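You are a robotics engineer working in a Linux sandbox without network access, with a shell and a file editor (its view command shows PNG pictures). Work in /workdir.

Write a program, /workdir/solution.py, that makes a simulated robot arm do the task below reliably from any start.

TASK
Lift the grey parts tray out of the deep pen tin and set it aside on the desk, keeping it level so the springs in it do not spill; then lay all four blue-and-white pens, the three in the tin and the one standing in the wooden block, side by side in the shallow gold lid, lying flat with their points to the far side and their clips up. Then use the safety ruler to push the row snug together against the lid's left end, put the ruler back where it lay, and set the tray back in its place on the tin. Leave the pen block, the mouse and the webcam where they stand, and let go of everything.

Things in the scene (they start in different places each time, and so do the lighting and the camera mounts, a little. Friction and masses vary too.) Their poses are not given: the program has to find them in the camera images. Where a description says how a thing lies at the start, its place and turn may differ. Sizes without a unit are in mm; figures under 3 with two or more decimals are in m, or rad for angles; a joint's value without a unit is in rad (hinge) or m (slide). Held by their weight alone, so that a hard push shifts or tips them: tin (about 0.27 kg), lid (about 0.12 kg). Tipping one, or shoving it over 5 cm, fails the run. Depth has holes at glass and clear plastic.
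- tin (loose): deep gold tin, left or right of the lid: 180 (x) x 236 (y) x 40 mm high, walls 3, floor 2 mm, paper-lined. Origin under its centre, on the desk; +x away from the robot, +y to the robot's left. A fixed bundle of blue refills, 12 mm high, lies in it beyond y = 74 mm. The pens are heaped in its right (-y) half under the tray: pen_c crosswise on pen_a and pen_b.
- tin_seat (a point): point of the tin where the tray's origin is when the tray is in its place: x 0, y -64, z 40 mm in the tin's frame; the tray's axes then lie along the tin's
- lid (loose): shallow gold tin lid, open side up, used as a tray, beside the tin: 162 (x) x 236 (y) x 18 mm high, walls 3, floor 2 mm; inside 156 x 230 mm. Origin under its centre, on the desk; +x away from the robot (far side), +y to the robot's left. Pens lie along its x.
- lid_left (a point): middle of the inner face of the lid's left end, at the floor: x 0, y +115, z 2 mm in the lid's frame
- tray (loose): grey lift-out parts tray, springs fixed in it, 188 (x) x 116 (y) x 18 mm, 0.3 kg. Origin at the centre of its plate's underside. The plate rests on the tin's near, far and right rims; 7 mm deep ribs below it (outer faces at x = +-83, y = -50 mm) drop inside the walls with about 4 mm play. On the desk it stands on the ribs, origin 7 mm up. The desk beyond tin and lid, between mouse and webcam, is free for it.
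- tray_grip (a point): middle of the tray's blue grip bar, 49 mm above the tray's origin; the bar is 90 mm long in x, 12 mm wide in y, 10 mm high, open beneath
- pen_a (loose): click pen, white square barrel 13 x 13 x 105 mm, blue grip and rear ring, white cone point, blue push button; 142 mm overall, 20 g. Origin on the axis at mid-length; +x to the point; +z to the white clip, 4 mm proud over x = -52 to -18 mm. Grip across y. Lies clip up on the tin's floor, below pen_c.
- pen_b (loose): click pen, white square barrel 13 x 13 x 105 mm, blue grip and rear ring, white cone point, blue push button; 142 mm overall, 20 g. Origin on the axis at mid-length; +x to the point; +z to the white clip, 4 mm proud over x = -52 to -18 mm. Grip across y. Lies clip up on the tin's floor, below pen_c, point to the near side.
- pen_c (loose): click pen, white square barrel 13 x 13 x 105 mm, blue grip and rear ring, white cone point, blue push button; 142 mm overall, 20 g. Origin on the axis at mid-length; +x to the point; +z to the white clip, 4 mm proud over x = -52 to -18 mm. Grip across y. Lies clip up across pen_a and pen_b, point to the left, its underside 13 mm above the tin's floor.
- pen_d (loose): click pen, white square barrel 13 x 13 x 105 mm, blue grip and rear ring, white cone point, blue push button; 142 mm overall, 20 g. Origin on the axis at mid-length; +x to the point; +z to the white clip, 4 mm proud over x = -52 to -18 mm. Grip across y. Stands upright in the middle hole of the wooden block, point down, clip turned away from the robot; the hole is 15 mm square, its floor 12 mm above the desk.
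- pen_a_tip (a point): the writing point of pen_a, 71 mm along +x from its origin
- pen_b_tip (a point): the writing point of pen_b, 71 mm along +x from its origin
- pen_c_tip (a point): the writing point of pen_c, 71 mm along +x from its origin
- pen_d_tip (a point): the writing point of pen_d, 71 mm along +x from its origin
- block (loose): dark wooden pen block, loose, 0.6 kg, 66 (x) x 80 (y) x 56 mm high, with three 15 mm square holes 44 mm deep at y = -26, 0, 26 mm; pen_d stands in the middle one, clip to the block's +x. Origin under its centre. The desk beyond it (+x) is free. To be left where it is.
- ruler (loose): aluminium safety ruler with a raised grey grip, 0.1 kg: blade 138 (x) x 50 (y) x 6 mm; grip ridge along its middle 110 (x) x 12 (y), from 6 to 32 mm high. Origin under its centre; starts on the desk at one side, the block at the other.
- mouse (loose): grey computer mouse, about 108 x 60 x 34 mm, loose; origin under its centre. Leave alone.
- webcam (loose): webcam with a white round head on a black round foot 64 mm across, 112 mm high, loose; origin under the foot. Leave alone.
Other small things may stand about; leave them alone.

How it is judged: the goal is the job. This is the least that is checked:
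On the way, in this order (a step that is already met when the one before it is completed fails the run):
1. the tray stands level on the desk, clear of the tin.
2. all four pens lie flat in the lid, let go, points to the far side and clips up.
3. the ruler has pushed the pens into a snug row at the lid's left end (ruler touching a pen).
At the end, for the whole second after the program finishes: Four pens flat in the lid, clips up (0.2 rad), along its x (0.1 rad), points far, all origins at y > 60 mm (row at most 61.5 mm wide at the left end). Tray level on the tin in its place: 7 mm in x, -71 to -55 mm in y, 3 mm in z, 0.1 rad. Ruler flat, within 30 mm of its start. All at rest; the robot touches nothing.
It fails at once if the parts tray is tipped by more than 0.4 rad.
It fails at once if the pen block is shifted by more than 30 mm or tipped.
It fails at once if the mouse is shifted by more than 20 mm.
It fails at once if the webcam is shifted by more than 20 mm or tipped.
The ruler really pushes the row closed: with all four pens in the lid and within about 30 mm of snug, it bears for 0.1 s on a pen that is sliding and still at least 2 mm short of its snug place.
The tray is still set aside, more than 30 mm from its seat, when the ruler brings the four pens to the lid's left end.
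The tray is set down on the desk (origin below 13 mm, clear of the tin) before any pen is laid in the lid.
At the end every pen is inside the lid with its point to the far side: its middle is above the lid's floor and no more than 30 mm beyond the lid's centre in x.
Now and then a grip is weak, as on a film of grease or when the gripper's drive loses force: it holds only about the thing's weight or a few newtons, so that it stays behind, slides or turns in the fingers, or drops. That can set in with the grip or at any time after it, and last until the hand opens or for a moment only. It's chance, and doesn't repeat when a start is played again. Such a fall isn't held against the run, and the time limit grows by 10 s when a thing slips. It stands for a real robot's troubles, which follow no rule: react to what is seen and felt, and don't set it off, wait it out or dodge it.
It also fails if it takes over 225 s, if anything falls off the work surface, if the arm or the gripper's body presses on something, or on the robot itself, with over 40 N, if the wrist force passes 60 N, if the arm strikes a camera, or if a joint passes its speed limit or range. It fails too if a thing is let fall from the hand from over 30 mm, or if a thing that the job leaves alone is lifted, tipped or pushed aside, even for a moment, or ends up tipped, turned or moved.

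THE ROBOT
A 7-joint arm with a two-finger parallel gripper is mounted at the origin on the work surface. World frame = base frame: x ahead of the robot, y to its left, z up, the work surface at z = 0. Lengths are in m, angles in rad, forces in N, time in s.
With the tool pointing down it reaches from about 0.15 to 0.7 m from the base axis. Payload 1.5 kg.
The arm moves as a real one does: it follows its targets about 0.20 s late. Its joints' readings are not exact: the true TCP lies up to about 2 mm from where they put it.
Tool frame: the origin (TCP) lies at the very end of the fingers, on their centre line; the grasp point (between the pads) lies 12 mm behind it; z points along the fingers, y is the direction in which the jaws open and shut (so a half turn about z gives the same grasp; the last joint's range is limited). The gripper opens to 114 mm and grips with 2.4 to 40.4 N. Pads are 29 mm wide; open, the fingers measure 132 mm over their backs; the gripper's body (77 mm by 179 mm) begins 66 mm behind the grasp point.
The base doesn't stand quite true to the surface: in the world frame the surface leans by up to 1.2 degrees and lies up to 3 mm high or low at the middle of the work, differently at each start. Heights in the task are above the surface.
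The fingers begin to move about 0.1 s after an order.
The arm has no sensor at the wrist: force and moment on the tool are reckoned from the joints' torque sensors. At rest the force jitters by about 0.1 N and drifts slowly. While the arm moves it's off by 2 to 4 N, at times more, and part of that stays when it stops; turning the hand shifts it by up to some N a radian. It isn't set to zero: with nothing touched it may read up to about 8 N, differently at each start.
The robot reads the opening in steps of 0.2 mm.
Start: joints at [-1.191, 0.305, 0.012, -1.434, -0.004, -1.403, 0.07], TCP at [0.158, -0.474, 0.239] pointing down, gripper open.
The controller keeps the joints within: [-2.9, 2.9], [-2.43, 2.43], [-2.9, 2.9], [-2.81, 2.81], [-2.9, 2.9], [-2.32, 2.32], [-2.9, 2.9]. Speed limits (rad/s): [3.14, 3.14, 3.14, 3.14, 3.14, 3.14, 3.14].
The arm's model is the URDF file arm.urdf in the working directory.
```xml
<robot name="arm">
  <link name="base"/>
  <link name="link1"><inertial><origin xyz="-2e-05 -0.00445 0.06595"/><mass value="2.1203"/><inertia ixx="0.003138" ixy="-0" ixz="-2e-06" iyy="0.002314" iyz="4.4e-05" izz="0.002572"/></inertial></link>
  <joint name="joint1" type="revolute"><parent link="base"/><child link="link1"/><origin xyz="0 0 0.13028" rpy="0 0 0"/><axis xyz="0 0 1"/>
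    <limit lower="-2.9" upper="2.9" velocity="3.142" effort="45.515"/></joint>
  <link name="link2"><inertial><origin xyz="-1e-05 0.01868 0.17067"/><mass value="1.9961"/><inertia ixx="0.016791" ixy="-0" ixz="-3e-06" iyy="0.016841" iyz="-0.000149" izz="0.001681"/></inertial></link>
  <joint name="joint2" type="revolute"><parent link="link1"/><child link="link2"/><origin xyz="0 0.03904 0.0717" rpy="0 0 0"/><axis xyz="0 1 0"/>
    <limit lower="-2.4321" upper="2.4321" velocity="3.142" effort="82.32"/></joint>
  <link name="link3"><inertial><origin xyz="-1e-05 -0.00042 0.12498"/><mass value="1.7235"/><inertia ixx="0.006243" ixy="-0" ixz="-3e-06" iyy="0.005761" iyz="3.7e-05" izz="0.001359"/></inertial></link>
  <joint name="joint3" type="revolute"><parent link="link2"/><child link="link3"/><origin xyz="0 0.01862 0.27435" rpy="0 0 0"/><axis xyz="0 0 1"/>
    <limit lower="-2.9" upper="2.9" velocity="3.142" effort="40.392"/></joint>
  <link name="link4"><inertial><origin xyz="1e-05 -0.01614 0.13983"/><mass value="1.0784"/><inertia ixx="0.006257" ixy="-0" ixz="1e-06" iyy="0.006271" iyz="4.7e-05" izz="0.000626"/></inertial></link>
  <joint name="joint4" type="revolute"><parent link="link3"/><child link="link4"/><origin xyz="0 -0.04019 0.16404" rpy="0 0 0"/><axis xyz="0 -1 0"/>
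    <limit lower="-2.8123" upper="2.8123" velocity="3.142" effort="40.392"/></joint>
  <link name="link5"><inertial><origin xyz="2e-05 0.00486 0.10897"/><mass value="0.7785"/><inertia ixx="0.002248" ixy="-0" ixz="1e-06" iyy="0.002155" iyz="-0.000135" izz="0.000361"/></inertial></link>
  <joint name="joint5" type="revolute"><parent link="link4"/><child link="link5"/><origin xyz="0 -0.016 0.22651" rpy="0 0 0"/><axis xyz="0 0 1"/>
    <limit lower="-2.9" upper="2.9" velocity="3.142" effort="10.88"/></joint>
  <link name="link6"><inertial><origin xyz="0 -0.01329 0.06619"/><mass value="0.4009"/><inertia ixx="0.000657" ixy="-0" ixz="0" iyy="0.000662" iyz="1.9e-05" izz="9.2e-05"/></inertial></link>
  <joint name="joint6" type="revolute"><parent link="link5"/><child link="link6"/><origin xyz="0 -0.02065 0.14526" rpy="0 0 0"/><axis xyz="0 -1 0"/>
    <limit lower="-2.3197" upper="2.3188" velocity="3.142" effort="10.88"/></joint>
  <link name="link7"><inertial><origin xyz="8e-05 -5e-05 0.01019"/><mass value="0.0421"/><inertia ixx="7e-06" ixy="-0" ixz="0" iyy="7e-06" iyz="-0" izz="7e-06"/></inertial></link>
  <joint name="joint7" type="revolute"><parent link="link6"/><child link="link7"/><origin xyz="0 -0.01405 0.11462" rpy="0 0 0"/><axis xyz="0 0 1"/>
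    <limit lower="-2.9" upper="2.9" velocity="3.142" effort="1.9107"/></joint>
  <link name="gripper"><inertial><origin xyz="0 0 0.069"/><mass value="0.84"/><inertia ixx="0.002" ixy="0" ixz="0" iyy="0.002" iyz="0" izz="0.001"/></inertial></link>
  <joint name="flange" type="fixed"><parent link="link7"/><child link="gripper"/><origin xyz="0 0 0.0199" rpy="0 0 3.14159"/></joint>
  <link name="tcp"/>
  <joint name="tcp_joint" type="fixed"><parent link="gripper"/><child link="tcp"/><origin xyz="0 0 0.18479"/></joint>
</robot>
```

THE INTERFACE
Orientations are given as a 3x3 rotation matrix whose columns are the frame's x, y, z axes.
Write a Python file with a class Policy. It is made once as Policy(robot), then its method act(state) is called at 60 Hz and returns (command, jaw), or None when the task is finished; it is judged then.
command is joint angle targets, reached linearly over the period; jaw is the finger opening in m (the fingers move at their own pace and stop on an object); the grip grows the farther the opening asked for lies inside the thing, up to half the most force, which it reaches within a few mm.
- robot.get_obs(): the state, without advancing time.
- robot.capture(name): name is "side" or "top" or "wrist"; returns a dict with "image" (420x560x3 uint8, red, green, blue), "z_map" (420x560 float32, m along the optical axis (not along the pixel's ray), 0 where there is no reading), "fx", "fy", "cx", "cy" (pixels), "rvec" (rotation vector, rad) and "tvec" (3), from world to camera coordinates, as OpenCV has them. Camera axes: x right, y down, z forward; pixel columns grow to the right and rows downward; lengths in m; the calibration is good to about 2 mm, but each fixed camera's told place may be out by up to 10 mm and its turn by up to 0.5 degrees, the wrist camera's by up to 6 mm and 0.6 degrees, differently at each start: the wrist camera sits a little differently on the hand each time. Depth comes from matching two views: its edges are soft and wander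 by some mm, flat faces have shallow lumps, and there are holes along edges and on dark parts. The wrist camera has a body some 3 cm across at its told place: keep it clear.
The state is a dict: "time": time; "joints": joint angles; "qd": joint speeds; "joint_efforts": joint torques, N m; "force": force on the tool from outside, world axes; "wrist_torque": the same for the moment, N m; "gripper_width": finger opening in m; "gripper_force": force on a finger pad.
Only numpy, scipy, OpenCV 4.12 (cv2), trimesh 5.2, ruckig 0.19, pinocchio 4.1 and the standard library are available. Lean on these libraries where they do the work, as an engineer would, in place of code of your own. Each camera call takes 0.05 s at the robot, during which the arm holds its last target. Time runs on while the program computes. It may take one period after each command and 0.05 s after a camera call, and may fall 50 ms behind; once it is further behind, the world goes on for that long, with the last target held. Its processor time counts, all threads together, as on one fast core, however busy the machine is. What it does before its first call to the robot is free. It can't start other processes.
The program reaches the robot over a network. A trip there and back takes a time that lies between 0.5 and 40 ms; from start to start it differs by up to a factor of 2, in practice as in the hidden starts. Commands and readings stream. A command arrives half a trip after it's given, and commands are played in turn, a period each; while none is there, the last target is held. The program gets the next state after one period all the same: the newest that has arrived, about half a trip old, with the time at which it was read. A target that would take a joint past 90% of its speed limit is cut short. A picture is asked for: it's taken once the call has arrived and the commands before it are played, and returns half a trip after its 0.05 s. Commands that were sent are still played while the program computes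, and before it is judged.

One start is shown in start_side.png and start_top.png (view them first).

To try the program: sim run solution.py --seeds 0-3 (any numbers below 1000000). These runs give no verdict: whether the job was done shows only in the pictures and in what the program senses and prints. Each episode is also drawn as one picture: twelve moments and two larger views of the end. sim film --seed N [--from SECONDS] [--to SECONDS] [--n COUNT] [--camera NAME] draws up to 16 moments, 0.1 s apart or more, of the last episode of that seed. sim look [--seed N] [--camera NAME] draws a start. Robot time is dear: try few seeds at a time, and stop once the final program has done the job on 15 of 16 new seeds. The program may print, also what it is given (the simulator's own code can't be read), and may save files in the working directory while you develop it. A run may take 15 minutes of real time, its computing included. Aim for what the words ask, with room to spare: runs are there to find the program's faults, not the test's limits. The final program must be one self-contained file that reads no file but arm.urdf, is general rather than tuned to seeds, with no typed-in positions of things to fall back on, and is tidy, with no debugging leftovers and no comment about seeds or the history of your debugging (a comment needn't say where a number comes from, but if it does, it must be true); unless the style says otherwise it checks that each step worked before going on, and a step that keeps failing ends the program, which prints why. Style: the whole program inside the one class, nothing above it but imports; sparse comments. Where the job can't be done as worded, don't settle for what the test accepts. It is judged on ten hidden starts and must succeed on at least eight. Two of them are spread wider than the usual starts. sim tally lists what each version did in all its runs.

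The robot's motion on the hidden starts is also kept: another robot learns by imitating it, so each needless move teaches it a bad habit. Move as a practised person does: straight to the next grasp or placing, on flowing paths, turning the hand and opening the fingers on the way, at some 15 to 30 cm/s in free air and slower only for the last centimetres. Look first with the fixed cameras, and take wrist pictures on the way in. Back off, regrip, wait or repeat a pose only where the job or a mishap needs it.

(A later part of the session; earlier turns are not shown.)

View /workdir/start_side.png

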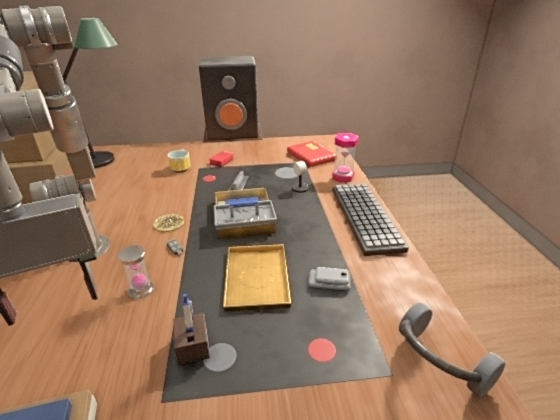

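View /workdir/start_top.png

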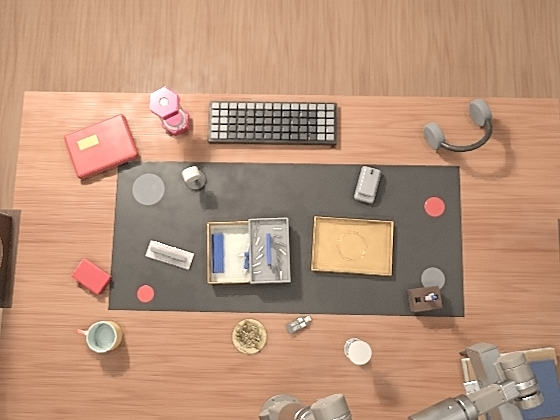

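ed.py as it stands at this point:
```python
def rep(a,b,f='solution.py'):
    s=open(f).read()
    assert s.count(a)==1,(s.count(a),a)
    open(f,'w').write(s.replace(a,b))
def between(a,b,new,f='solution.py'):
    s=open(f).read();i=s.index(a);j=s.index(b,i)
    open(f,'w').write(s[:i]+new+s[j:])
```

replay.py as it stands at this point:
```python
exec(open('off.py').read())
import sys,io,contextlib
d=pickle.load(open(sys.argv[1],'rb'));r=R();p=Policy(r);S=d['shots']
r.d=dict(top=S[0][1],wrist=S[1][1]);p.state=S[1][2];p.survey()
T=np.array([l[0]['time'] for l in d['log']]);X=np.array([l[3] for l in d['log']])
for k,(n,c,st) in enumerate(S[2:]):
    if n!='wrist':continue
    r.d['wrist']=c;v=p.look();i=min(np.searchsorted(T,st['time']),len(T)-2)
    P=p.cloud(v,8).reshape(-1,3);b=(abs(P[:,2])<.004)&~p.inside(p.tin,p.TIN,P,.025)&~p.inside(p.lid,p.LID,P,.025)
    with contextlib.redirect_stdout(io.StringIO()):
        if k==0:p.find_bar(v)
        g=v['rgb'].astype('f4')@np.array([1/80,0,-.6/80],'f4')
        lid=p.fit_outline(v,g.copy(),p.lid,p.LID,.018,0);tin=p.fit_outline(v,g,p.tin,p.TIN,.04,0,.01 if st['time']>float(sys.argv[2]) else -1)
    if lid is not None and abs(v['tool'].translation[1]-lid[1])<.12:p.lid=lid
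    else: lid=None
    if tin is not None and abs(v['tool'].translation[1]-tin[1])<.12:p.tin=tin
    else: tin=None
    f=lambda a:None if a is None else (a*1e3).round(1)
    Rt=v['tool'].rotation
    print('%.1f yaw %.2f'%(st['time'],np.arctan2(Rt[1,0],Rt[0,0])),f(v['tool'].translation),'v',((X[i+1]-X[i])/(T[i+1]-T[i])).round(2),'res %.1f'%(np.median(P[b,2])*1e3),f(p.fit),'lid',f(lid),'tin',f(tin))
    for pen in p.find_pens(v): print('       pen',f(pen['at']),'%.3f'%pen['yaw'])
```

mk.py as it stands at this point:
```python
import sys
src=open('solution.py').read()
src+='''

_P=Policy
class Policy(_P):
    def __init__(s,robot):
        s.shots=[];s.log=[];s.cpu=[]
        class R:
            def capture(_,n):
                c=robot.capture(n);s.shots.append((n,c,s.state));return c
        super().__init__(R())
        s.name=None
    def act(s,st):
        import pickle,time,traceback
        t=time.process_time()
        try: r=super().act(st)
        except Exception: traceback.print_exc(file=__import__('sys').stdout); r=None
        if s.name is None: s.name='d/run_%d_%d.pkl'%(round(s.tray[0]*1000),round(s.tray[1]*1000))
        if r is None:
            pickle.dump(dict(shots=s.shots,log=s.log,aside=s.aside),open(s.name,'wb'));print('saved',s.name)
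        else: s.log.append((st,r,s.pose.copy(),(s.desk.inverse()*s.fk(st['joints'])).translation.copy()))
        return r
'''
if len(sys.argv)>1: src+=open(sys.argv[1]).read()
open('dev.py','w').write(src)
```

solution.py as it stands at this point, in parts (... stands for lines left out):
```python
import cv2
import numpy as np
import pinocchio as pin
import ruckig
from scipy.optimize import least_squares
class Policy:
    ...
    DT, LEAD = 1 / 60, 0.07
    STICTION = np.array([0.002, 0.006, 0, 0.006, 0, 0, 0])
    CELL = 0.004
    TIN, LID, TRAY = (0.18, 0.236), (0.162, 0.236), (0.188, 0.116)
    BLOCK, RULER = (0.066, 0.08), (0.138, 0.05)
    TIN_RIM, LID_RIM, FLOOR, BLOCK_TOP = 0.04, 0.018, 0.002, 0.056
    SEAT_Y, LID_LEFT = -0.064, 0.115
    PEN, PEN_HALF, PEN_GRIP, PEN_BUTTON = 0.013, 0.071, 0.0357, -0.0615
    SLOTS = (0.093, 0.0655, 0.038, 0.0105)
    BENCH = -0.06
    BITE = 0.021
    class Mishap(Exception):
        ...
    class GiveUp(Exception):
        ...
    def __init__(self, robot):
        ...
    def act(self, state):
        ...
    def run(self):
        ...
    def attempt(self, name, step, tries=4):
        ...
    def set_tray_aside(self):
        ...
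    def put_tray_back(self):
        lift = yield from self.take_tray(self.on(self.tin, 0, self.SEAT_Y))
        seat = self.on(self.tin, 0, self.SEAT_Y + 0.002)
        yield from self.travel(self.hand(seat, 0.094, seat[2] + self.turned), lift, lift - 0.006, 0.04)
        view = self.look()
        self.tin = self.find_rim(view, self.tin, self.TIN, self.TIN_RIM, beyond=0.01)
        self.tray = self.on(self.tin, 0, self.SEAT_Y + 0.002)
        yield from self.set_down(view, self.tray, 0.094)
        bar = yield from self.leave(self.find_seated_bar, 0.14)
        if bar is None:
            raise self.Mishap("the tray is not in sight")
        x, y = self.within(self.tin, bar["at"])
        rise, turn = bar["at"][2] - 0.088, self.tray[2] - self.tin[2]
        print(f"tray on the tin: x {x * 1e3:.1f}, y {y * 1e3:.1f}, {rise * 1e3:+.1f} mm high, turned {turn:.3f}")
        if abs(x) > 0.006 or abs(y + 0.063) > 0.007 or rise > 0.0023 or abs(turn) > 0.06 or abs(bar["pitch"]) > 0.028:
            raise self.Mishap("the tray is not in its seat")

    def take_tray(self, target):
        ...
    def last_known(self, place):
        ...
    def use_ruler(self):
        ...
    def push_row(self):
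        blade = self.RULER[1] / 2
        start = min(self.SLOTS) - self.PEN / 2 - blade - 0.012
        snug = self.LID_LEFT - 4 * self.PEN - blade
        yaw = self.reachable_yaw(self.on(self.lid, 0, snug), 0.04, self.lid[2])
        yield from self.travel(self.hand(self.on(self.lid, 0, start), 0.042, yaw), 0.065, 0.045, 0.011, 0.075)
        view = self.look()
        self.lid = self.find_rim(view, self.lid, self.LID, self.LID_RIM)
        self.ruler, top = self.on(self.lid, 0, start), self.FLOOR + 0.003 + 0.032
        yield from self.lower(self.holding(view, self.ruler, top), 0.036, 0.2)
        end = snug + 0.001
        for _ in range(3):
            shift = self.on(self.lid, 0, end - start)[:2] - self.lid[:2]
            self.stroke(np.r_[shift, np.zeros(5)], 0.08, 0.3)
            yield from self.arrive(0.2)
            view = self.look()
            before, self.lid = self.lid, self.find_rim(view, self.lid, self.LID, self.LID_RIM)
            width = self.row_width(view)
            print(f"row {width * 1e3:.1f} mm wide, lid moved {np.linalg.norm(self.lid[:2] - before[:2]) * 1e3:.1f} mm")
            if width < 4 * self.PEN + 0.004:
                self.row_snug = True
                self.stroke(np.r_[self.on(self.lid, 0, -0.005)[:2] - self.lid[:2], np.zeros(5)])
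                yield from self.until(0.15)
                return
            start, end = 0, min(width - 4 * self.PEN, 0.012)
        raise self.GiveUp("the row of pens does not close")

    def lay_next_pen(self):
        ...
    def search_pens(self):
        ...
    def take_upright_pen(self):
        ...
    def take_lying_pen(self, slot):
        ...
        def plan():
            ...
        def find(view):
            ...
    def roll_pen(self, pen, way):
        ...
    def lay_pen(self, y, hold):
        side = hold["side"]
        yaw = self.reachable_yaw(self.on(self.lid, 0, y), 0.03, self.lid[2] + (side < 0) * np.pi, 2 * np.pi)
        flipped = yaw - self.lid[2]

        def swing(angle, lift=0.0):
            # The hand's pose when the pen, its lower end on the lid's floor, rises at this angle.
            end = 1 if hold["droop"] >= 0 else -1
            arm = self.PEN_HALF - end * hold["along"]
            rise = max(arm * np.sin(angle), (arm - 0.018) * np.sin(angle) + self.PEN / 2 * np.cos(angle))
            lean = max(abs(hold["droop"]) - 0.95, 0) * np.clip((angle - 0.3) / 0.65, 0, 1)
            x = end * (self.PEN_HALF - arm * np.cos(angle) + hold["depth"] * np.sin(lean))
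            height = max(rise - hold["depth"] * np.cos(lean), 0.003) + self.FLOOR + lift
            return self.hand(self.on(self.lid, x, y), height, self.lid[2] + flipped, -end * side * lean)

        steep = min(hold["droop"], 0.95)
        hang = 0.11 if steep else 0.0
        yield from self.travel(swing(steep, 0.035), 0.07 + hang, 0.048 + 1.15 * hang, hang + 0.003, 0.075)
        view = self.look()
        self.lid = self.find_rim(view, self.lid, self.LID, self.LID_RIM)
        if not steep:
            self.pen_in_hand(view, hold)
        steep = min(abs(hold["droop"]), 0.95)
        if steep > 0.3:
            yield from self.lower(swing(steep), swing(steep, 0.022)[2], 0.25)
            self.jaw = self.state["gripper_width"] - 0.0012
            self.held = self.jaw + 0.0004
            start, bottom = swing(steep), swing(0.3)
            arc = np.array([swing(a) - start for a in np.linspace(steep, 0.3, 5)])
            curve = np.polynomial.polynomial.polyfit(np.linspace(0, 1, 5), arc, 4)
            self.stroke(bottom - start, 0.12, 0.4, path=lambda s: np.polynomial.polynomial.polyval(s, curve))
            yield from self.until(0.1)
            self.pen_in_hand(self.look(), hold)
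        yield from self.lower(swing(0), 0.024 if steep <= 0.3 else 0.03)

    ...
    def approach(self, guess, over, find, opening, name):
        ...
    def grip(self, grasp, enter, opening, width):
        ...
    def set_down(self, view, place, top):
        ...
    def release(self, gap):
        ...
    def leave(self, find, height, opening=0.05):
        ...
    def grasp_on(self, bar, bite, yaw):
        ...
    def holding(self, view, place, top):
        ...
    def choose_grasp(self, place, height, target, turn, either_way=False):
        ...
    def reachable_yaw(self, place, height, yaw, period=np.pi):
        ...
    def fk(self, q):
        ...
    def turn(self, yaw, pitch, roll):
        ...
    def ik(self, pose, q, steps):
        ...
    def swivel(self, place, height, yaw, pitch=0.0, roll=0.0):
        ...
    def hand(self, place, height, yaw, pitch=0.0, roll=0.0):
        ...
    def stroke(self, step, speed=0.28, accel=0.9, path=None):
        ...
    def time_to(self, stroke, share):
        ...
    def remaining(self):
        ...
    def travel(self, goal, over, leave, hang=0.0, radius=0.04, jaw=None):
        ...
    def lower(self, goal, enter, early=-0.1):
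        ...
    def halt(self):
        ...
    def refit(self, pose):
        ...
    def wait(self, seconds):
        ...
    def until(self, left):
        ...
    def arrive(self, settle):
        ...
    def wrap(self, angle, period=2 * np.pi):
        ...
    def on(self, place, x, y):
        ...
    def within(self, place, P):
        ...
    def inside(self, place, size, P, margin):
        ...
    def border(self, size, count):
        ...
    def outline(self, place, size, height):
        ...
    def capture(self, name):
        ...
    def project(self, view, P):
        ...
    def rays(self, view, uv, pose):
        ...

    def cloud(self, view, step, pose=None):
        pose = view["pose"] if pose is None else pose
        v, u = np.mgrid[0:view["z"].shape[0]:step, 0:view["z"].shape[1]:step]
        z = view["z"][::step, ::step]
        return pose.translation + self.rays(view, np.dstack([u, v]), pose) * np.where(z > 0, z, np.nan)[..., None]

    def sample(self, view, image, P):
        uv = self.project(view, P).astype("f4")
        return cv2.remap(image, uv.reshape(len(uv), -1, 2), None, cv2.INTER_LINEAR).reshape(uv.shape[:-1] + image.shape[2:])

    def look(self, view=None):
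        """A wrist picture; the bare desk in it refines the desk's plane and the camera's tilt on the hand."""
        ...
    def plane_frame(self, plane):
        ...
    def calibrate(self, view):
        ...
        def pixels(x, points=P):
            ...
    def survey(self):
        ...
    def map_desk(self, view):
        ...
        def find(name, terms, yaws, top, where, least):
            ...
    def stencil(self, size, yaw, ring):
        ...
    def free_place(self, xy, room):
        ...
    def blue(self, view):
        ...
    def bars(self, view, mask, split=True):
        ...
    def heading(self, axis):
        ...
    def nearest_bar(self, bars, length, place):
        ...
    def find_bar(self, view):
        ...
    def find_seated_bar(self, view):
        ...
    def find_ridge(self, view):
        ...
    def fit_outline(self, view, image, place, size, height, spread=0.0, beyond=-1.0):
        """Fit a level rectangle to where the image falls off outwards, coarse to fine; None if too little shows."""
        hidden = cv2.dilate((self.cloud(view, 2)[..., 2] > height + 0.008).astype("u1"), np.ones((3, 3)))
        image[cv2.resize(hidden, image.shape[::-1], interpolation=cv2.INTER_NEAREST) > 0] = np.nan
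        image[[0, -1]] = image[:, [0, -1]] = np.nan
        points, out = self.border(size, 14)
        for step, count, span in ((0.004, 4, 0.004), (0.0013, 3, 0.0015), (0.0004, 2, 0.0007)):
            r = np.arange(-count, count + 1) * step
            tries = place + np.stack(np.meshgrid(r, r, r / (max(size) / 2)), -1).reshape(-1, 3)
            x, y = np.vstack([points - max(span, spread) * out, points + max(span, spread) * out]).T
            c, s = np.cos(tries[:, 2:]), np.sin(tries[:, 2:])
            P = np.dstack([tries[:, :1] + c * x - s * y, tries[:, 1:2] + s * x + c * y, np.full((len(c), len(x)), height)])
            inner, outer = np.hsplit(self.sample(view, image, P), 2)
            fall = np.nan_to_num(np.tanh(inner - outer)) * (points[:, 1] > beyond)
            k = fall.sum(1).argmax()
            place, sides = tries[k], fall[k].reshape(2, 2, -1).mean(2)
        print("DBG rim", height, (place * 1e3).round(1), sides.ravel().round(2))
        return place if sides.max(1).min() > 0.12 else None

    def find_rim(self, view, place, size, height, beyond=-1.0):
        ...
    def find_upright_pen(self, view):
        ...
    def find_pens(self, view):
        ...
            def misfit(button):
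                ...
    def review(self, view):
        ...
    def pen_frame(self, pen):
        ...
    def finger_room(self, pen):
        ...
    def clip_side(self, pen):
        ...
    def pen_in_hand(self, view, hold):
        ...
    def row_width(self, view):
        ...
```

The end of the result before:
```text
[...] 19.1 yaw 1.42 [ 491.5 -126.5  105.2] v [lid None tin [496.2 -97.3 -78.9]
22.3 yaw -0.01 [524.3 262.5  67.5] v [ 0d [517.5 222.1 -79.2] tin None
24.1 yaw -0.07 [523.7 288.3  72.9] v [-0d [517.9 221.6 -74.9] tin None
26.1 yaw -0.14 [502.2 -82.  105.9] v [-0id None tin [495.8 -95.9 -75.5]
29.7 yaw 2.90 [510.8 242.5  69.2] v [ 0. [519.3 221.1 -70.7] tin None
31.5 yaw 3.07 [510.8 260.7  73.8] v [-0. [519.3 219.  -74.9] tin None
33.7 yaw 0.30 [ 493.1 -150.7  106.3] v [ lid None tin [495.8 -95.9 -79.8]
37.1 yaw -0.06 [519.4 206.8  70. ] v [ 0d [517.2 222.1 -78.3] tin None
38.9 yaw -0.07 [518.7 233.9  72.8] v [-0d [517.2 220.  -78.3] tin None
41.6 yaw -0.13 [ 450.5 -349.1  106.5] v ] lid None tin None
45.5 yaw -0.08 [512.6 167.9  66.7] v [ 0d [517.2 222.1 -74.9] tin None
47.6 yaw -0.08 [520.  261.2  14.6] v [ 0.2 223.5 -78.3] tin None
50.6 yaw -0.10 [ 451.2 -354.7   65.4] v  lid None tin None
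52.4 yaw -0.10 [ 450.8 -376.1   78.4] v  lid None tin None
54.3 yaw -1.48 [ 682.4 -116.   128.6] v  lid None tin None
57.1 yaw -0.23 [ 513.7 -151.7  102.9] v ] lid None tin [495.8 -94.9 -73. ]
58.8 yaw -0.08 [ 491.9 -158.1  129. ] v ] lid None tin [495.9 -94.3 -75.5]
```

```bash
cd /workdir; cat > sides.py <<'E'
exec(open('off.py').read())
import io,contextlib
rows=[]
for f,lid,tin,ts in (('d/run_494_3.pkl',[.4907,-.2359,-.06],[.491,.0776,.015],(17.4,29.7,34.1,50.0,25.1,31.2,61.9,63.6)),('d/run_506_-157.pkl',[.5173,.222,-.077],[.496,-.096,-.077],(12.2,16.9,37.1,38.9,19.1,26.1))):
    d=pickle.load(open(f,'rb'));r=R();p=Policy(r);S=d['shots']
    r.d=dict(top=S[0][1],wrist=S[1][1]);p.state=S[1][2];p.survey()
    for n,c,st in S[2:]:
        r.d['wrist']=c;v=p.look()
        if min(abs(np.array(ts)-st['time']))>.051: continue
        isl=abs(v['tool'].translation[1]-lid[1])<.12
        pl,size,h=(np.array(lid),p.LID,.018) if isl else (np.array(tin),p.TIN,.04)
        pts,out=p.border(size,60);s=np.linspace(-.012,.012,73)
        Q=pts[:,None]+out[:,None]*s[:,None];c_,s_=np.cos(pl[2]),np.sin(pl[2])
        P=np.dstack([pl[0]+c_*Q[...,0]-s_*Q[...,1],pl[1]+s_*Q[...,0]+c_*Q[...,1],np.full(Q.shape[:2],h)])
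        im=p.sample(v,v['rgb'],P)[...,::-1].repeat(3,0).copy();im[::6,36]=(0,255,0);im[::180]=255
        im=np.vstack([np.zeros((20,73,3),'u1'),im]);cv2.putText(im,'%.1f'%st['time'],(0,15),0,.5,(255,255,255));rows+=[im,im[:,:6]*0]
cv2.imwrite('m.png',cv2.resize(np.hstack(rows),None,fx=1.6,fy=1.2))
E
python3 sides.py
```

View /workdir/m.png

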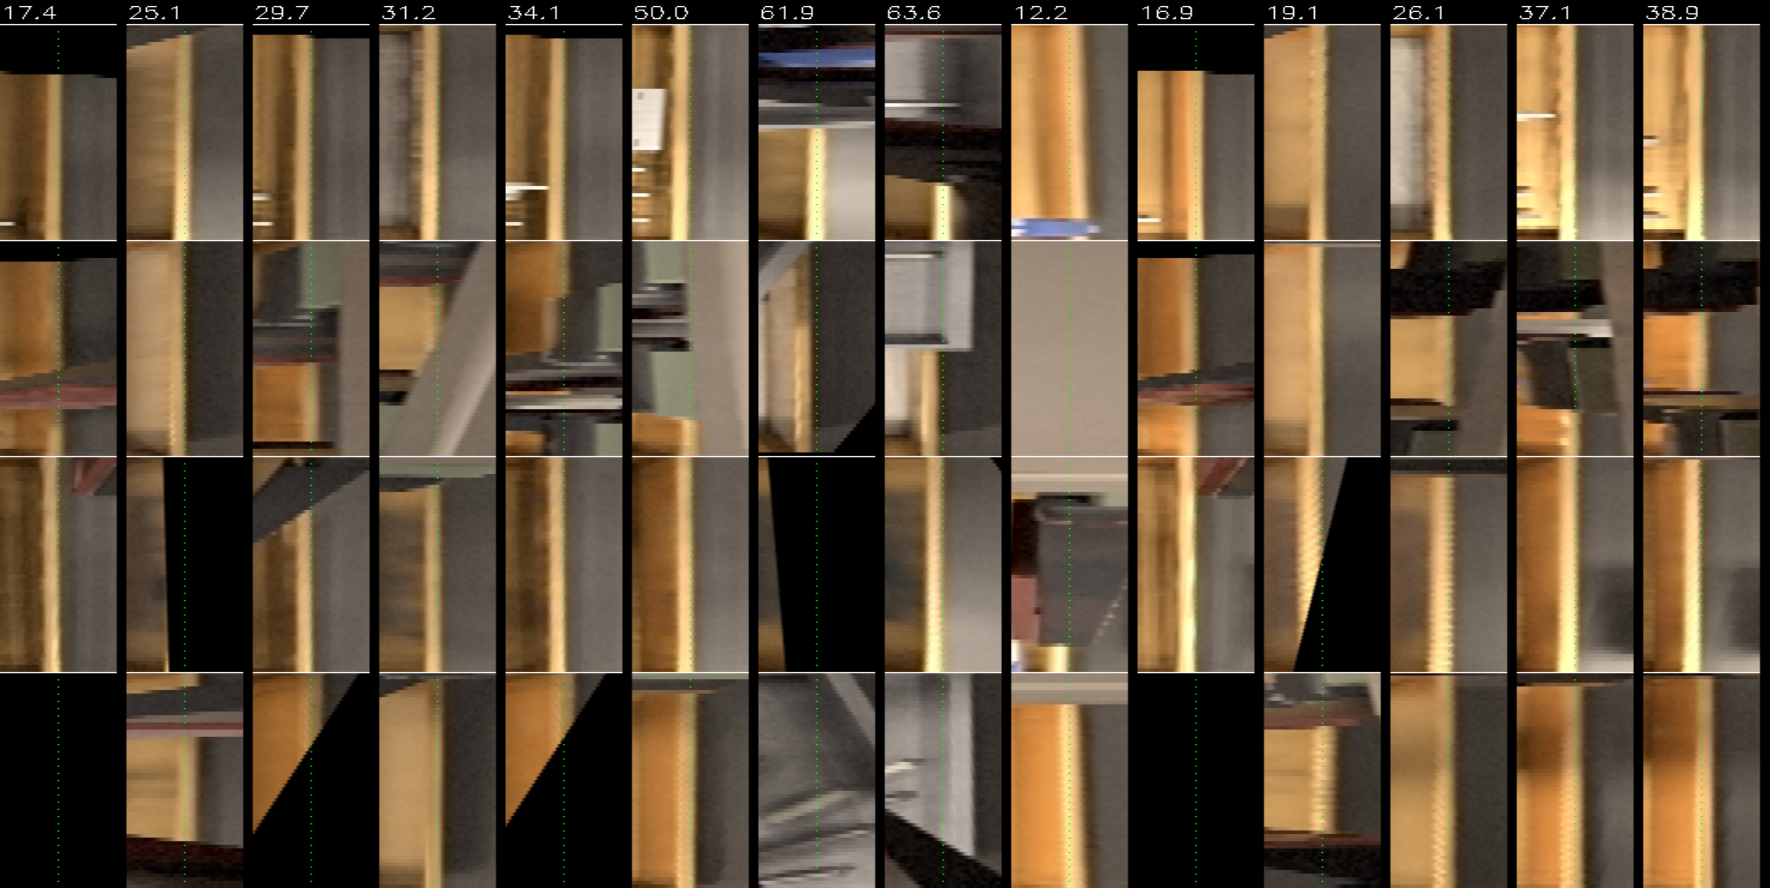

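```bash
cd /workdir; python3 - <<'E'
from ed import *
rep('''        image[[0, -1]] = image[:, [0, -1]] = np.nan
''','')
rep('self.sample(view, image, P), 2)','self.sample(view, image, P, np.nan), 2)')
between('    def sample(self','    def look(','''    def sample(self, view, image, P, outside=0.0):
        uv = self.project(view, P).astype("f4")
        return cv2.remap(image, uv, None, cv2.INTER_LINEAR, borderValue=outside)

''')
rep('''            self.pen_in_hand(self.look(), hold)
''','''            view = self.look()
            self.lid = self.find_rim(view, self.lid, self.LID, self.LID_RIM)
            self.pen_in_hand(view, hold)
''')
rep('flipped = yaw - self.lid[2]','flipped = yaw - self.lid[2]')
E
python3 replay.py d/run_494_3.pkl 57| grep -v '  pen' | cut -c1-40,95-200 | grep -E "^(25|61|12|15)"
cat > inj.py <<'E'

_Q=Policy
class Policy(_Q):
    PLAN=__PLAN__
    n=0;t0=None;was=False
    def act(s,st):
        r=super().act(st)
        if r is None: return r
        if s.held is not None and not s.was: s.n+=1;s.t0=st['time']
        s.was=s.held is not None
        if s.n in s.PLAN and s.was and 0<st['time']-s.t0-s.PLAN[s.n]<.13: return r[0],.024
        return r
E
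sed 's/__PLAN__/{2:1.5}/' inj.py > inj_.py; python3 mk.py inj_.py; sim run dev.py --seeds 4 | cut -c1-200 | grep -v "DBG rim"
```

```text
12.8 yaw -0.05 [ 508.5 -169.4  175.2] v   6.1] lid [ 492.8 -233.8  -64.7] tin None
15.4 yaw -0.07 [ 460.9 -140.3   33.5] v  5.7] lid [ 491.5 -233.8  -69.8] tin None
25.1 yaw 1.59 [489.4  38.9 132.9] v [ 0.] lid None tin [491.5  75.3  15.9]
61.9 yaw 2.98 [512.1   8.  103.1] v [-0.7] lid None tin None
seed 4: stopped at 73.44 s: the program stopped with an error, or used up its computing time (73.44 s, 0.24 s of it while the program computed)
  peaks (forces smoothed over 0.04 s; joint_speed as a share of its limit): {'wrist_N': 35.55, 'joint_speed': 0.59}
  printed:
    Traceback (most recent call last):
      File "/workdir/dev.py", line 1013, in act
        r=super().act(st)
      File "/workdir/dev.py", line 1004, in act
        pickle.dump(dict(shots=s.shots,log=s.log,aside=s.aside),open(s.name,'wb'));print('saved',s.name)
        ~~~~~~~~~~~^^^^^^^^^^^^^^^^^^^^^^^^^^^^^^^^^^^^^^^^^^^^^^^^^^^^^^^^^^^^^^^
    OSError: [Errno 27] File too large
    DBG holding slope 0.000 z -20.9 n 166
      6.8 s  setting the tray aside: ok
    DBG block [ 0.53971821  0.33941925 -0.31029675] 27 [544.41599555 337.55801027]
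     12.0 s  laying a pen: it slipped out of the fingers
    DBG pen [  34. -375.    8.] yaw 0.195 pitch -0.021 True [32.  12.4 12.1  5.3 97.4]
    DBG pen [  36.4 -338.    21.3] yaw 1.528 pitch -0.016 True [31.8 10.3 13.6  4.7 97.5]
    DBG pen [  38.5 -297.7    8.6] yaw -3.098 pitch -0.013 True [29.8 11.  11.9  4.2 97.5]
    DBG pen [  36.7 -339.8   21.4] yaw 1.530 pitch -0.017 True [32.  11.1 10.6  4.9 97.8]
    DBG pen [  37.9 -299.3    8.6] yaw -3.097 pitch -0.015 True [31.8 11.6 12.4  4.3 98.1]
    DBG inhand 0 -> -0.2 droop -0.001 y -0.4 len 31.0
     23.0 s  laying a pen: the pen does not lie as it should
    DBG pen [  34.7 -375.1    8.3] yaw 0.193 pitch -0.018 True [32.  11.8 13.7  5.4 96.9]
    DBG pen [  38.8 -297.8    8.4] yaw -3.097 pitch -0.014 True [29.8 10.8 12.2  4.9 97. ]
    DBG pen [  34.4 -375.4    8.5] yaw 0.198 pitch -0.018 True [31.  11.8 10.7  6.  98.7]
    DBG pen [  37.9 -298.3    8.9] yaw -3.100 pitch -0.016 True [30.5 11.3 13.9  4.9 97.5]
    DBG inhand 0 -> -0.4 droop -0.002 y -0.3 len 31.3
    DBG pen [-0.5 93.  21.3] yaw -0.019 pitch -0.014 True [32.4 12.1  9.2  4.5 97.9]
    DBG pen [ -2.1 101.3  13. ] yaw 0.116 pitch 0.120 True [32.1 14.2  9.2  4.5 97.2]
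    DBG pen [-0.8 93.1 21.4] yaw -0.024 pitch -0.012 True [32.2 12.3  5.8  3.6 97.9]
    DBG pen [ -2.1 101.6  13.1] yaw 0.114 pitch 0.123 True [32.1 13.7  5.8  3.6 97.5]
     47.9 s  laying a pen: the pen does not lie as it should
    DBG pen [-0.2 92.7 21.2] yaw -0.018 pitch -0.020 True [32.1 12.  10.   4.9 98.7]
    DBG pen [ -2.1 100.8  12.9] yaw 0.114 pitch 0.115 True [31.2 13.4 10.   4.9 97.5]
    DBG pen [  37.5 -297.8    8.4] yaw -3.097 pitch -0.011 True [30.8 10.8 12.   4.4 98. ]
    DBG pen [ 0.3 92.7 21.3] yaw -0.012 pitch -0.011 True [31.8 14.2 15.1  4.8 95.3]
    DBG pen [ -1.3 103.8   8.8] yaw 0.015 pitch -0.008 False [32.9 11.3 16.7  4.5 94.7]
     66.7 s  laying a pen: the pen is not in sight
    DBG pen [-0.2 92.2 21.3] yaw -0.017 pitch -0.011 True [ 32.2  12.7   4.5   4.3 101. ]
    DBG pen [ -1.7 100.6  12.9] yaw 0.114 pitch 0.118 True [ 31.7  13.8   4.5   4.3 100.4]
     69.9 s  laying a pen: the pen is not in sight
    DBG pen [-0.4 92.4 21.3] yaw -0.022 pitch -0.008 True [32.2 11.9  6.6  4.4 99.8]
    DBG pen [ -1.9 100.7  13. ] yaw 0.110 pitch 0.124 True [31.9 13.8  6.6  4.4 99.1]
     73.2 s  laying a pen: the pen is not in sight
    Stopped: laying a pen failed 6 times
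seed 4 drawn, picture: /workdir/pics/film_16_4.png
1 run
```

```bash
cd /workdir; ls -la d/run*; sim film --seed 4 --from 11.5 --to 49 --n 16 --camera wrist
```

```text
-rw-r--r-- 1 agent agent 67108864 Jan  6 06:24 d/run_474_-255.pkl
-rw-r--r-- 1 agent agent 62183385 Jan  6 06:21 d/run_494_3.pkl
-rw-r--r-- 1 agent agent 45050554 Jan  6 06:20 d/run_506_-157.pkl
picture: /workdir/pics/part_1_4.png
```

View /workdir/pics/part_1_4.png

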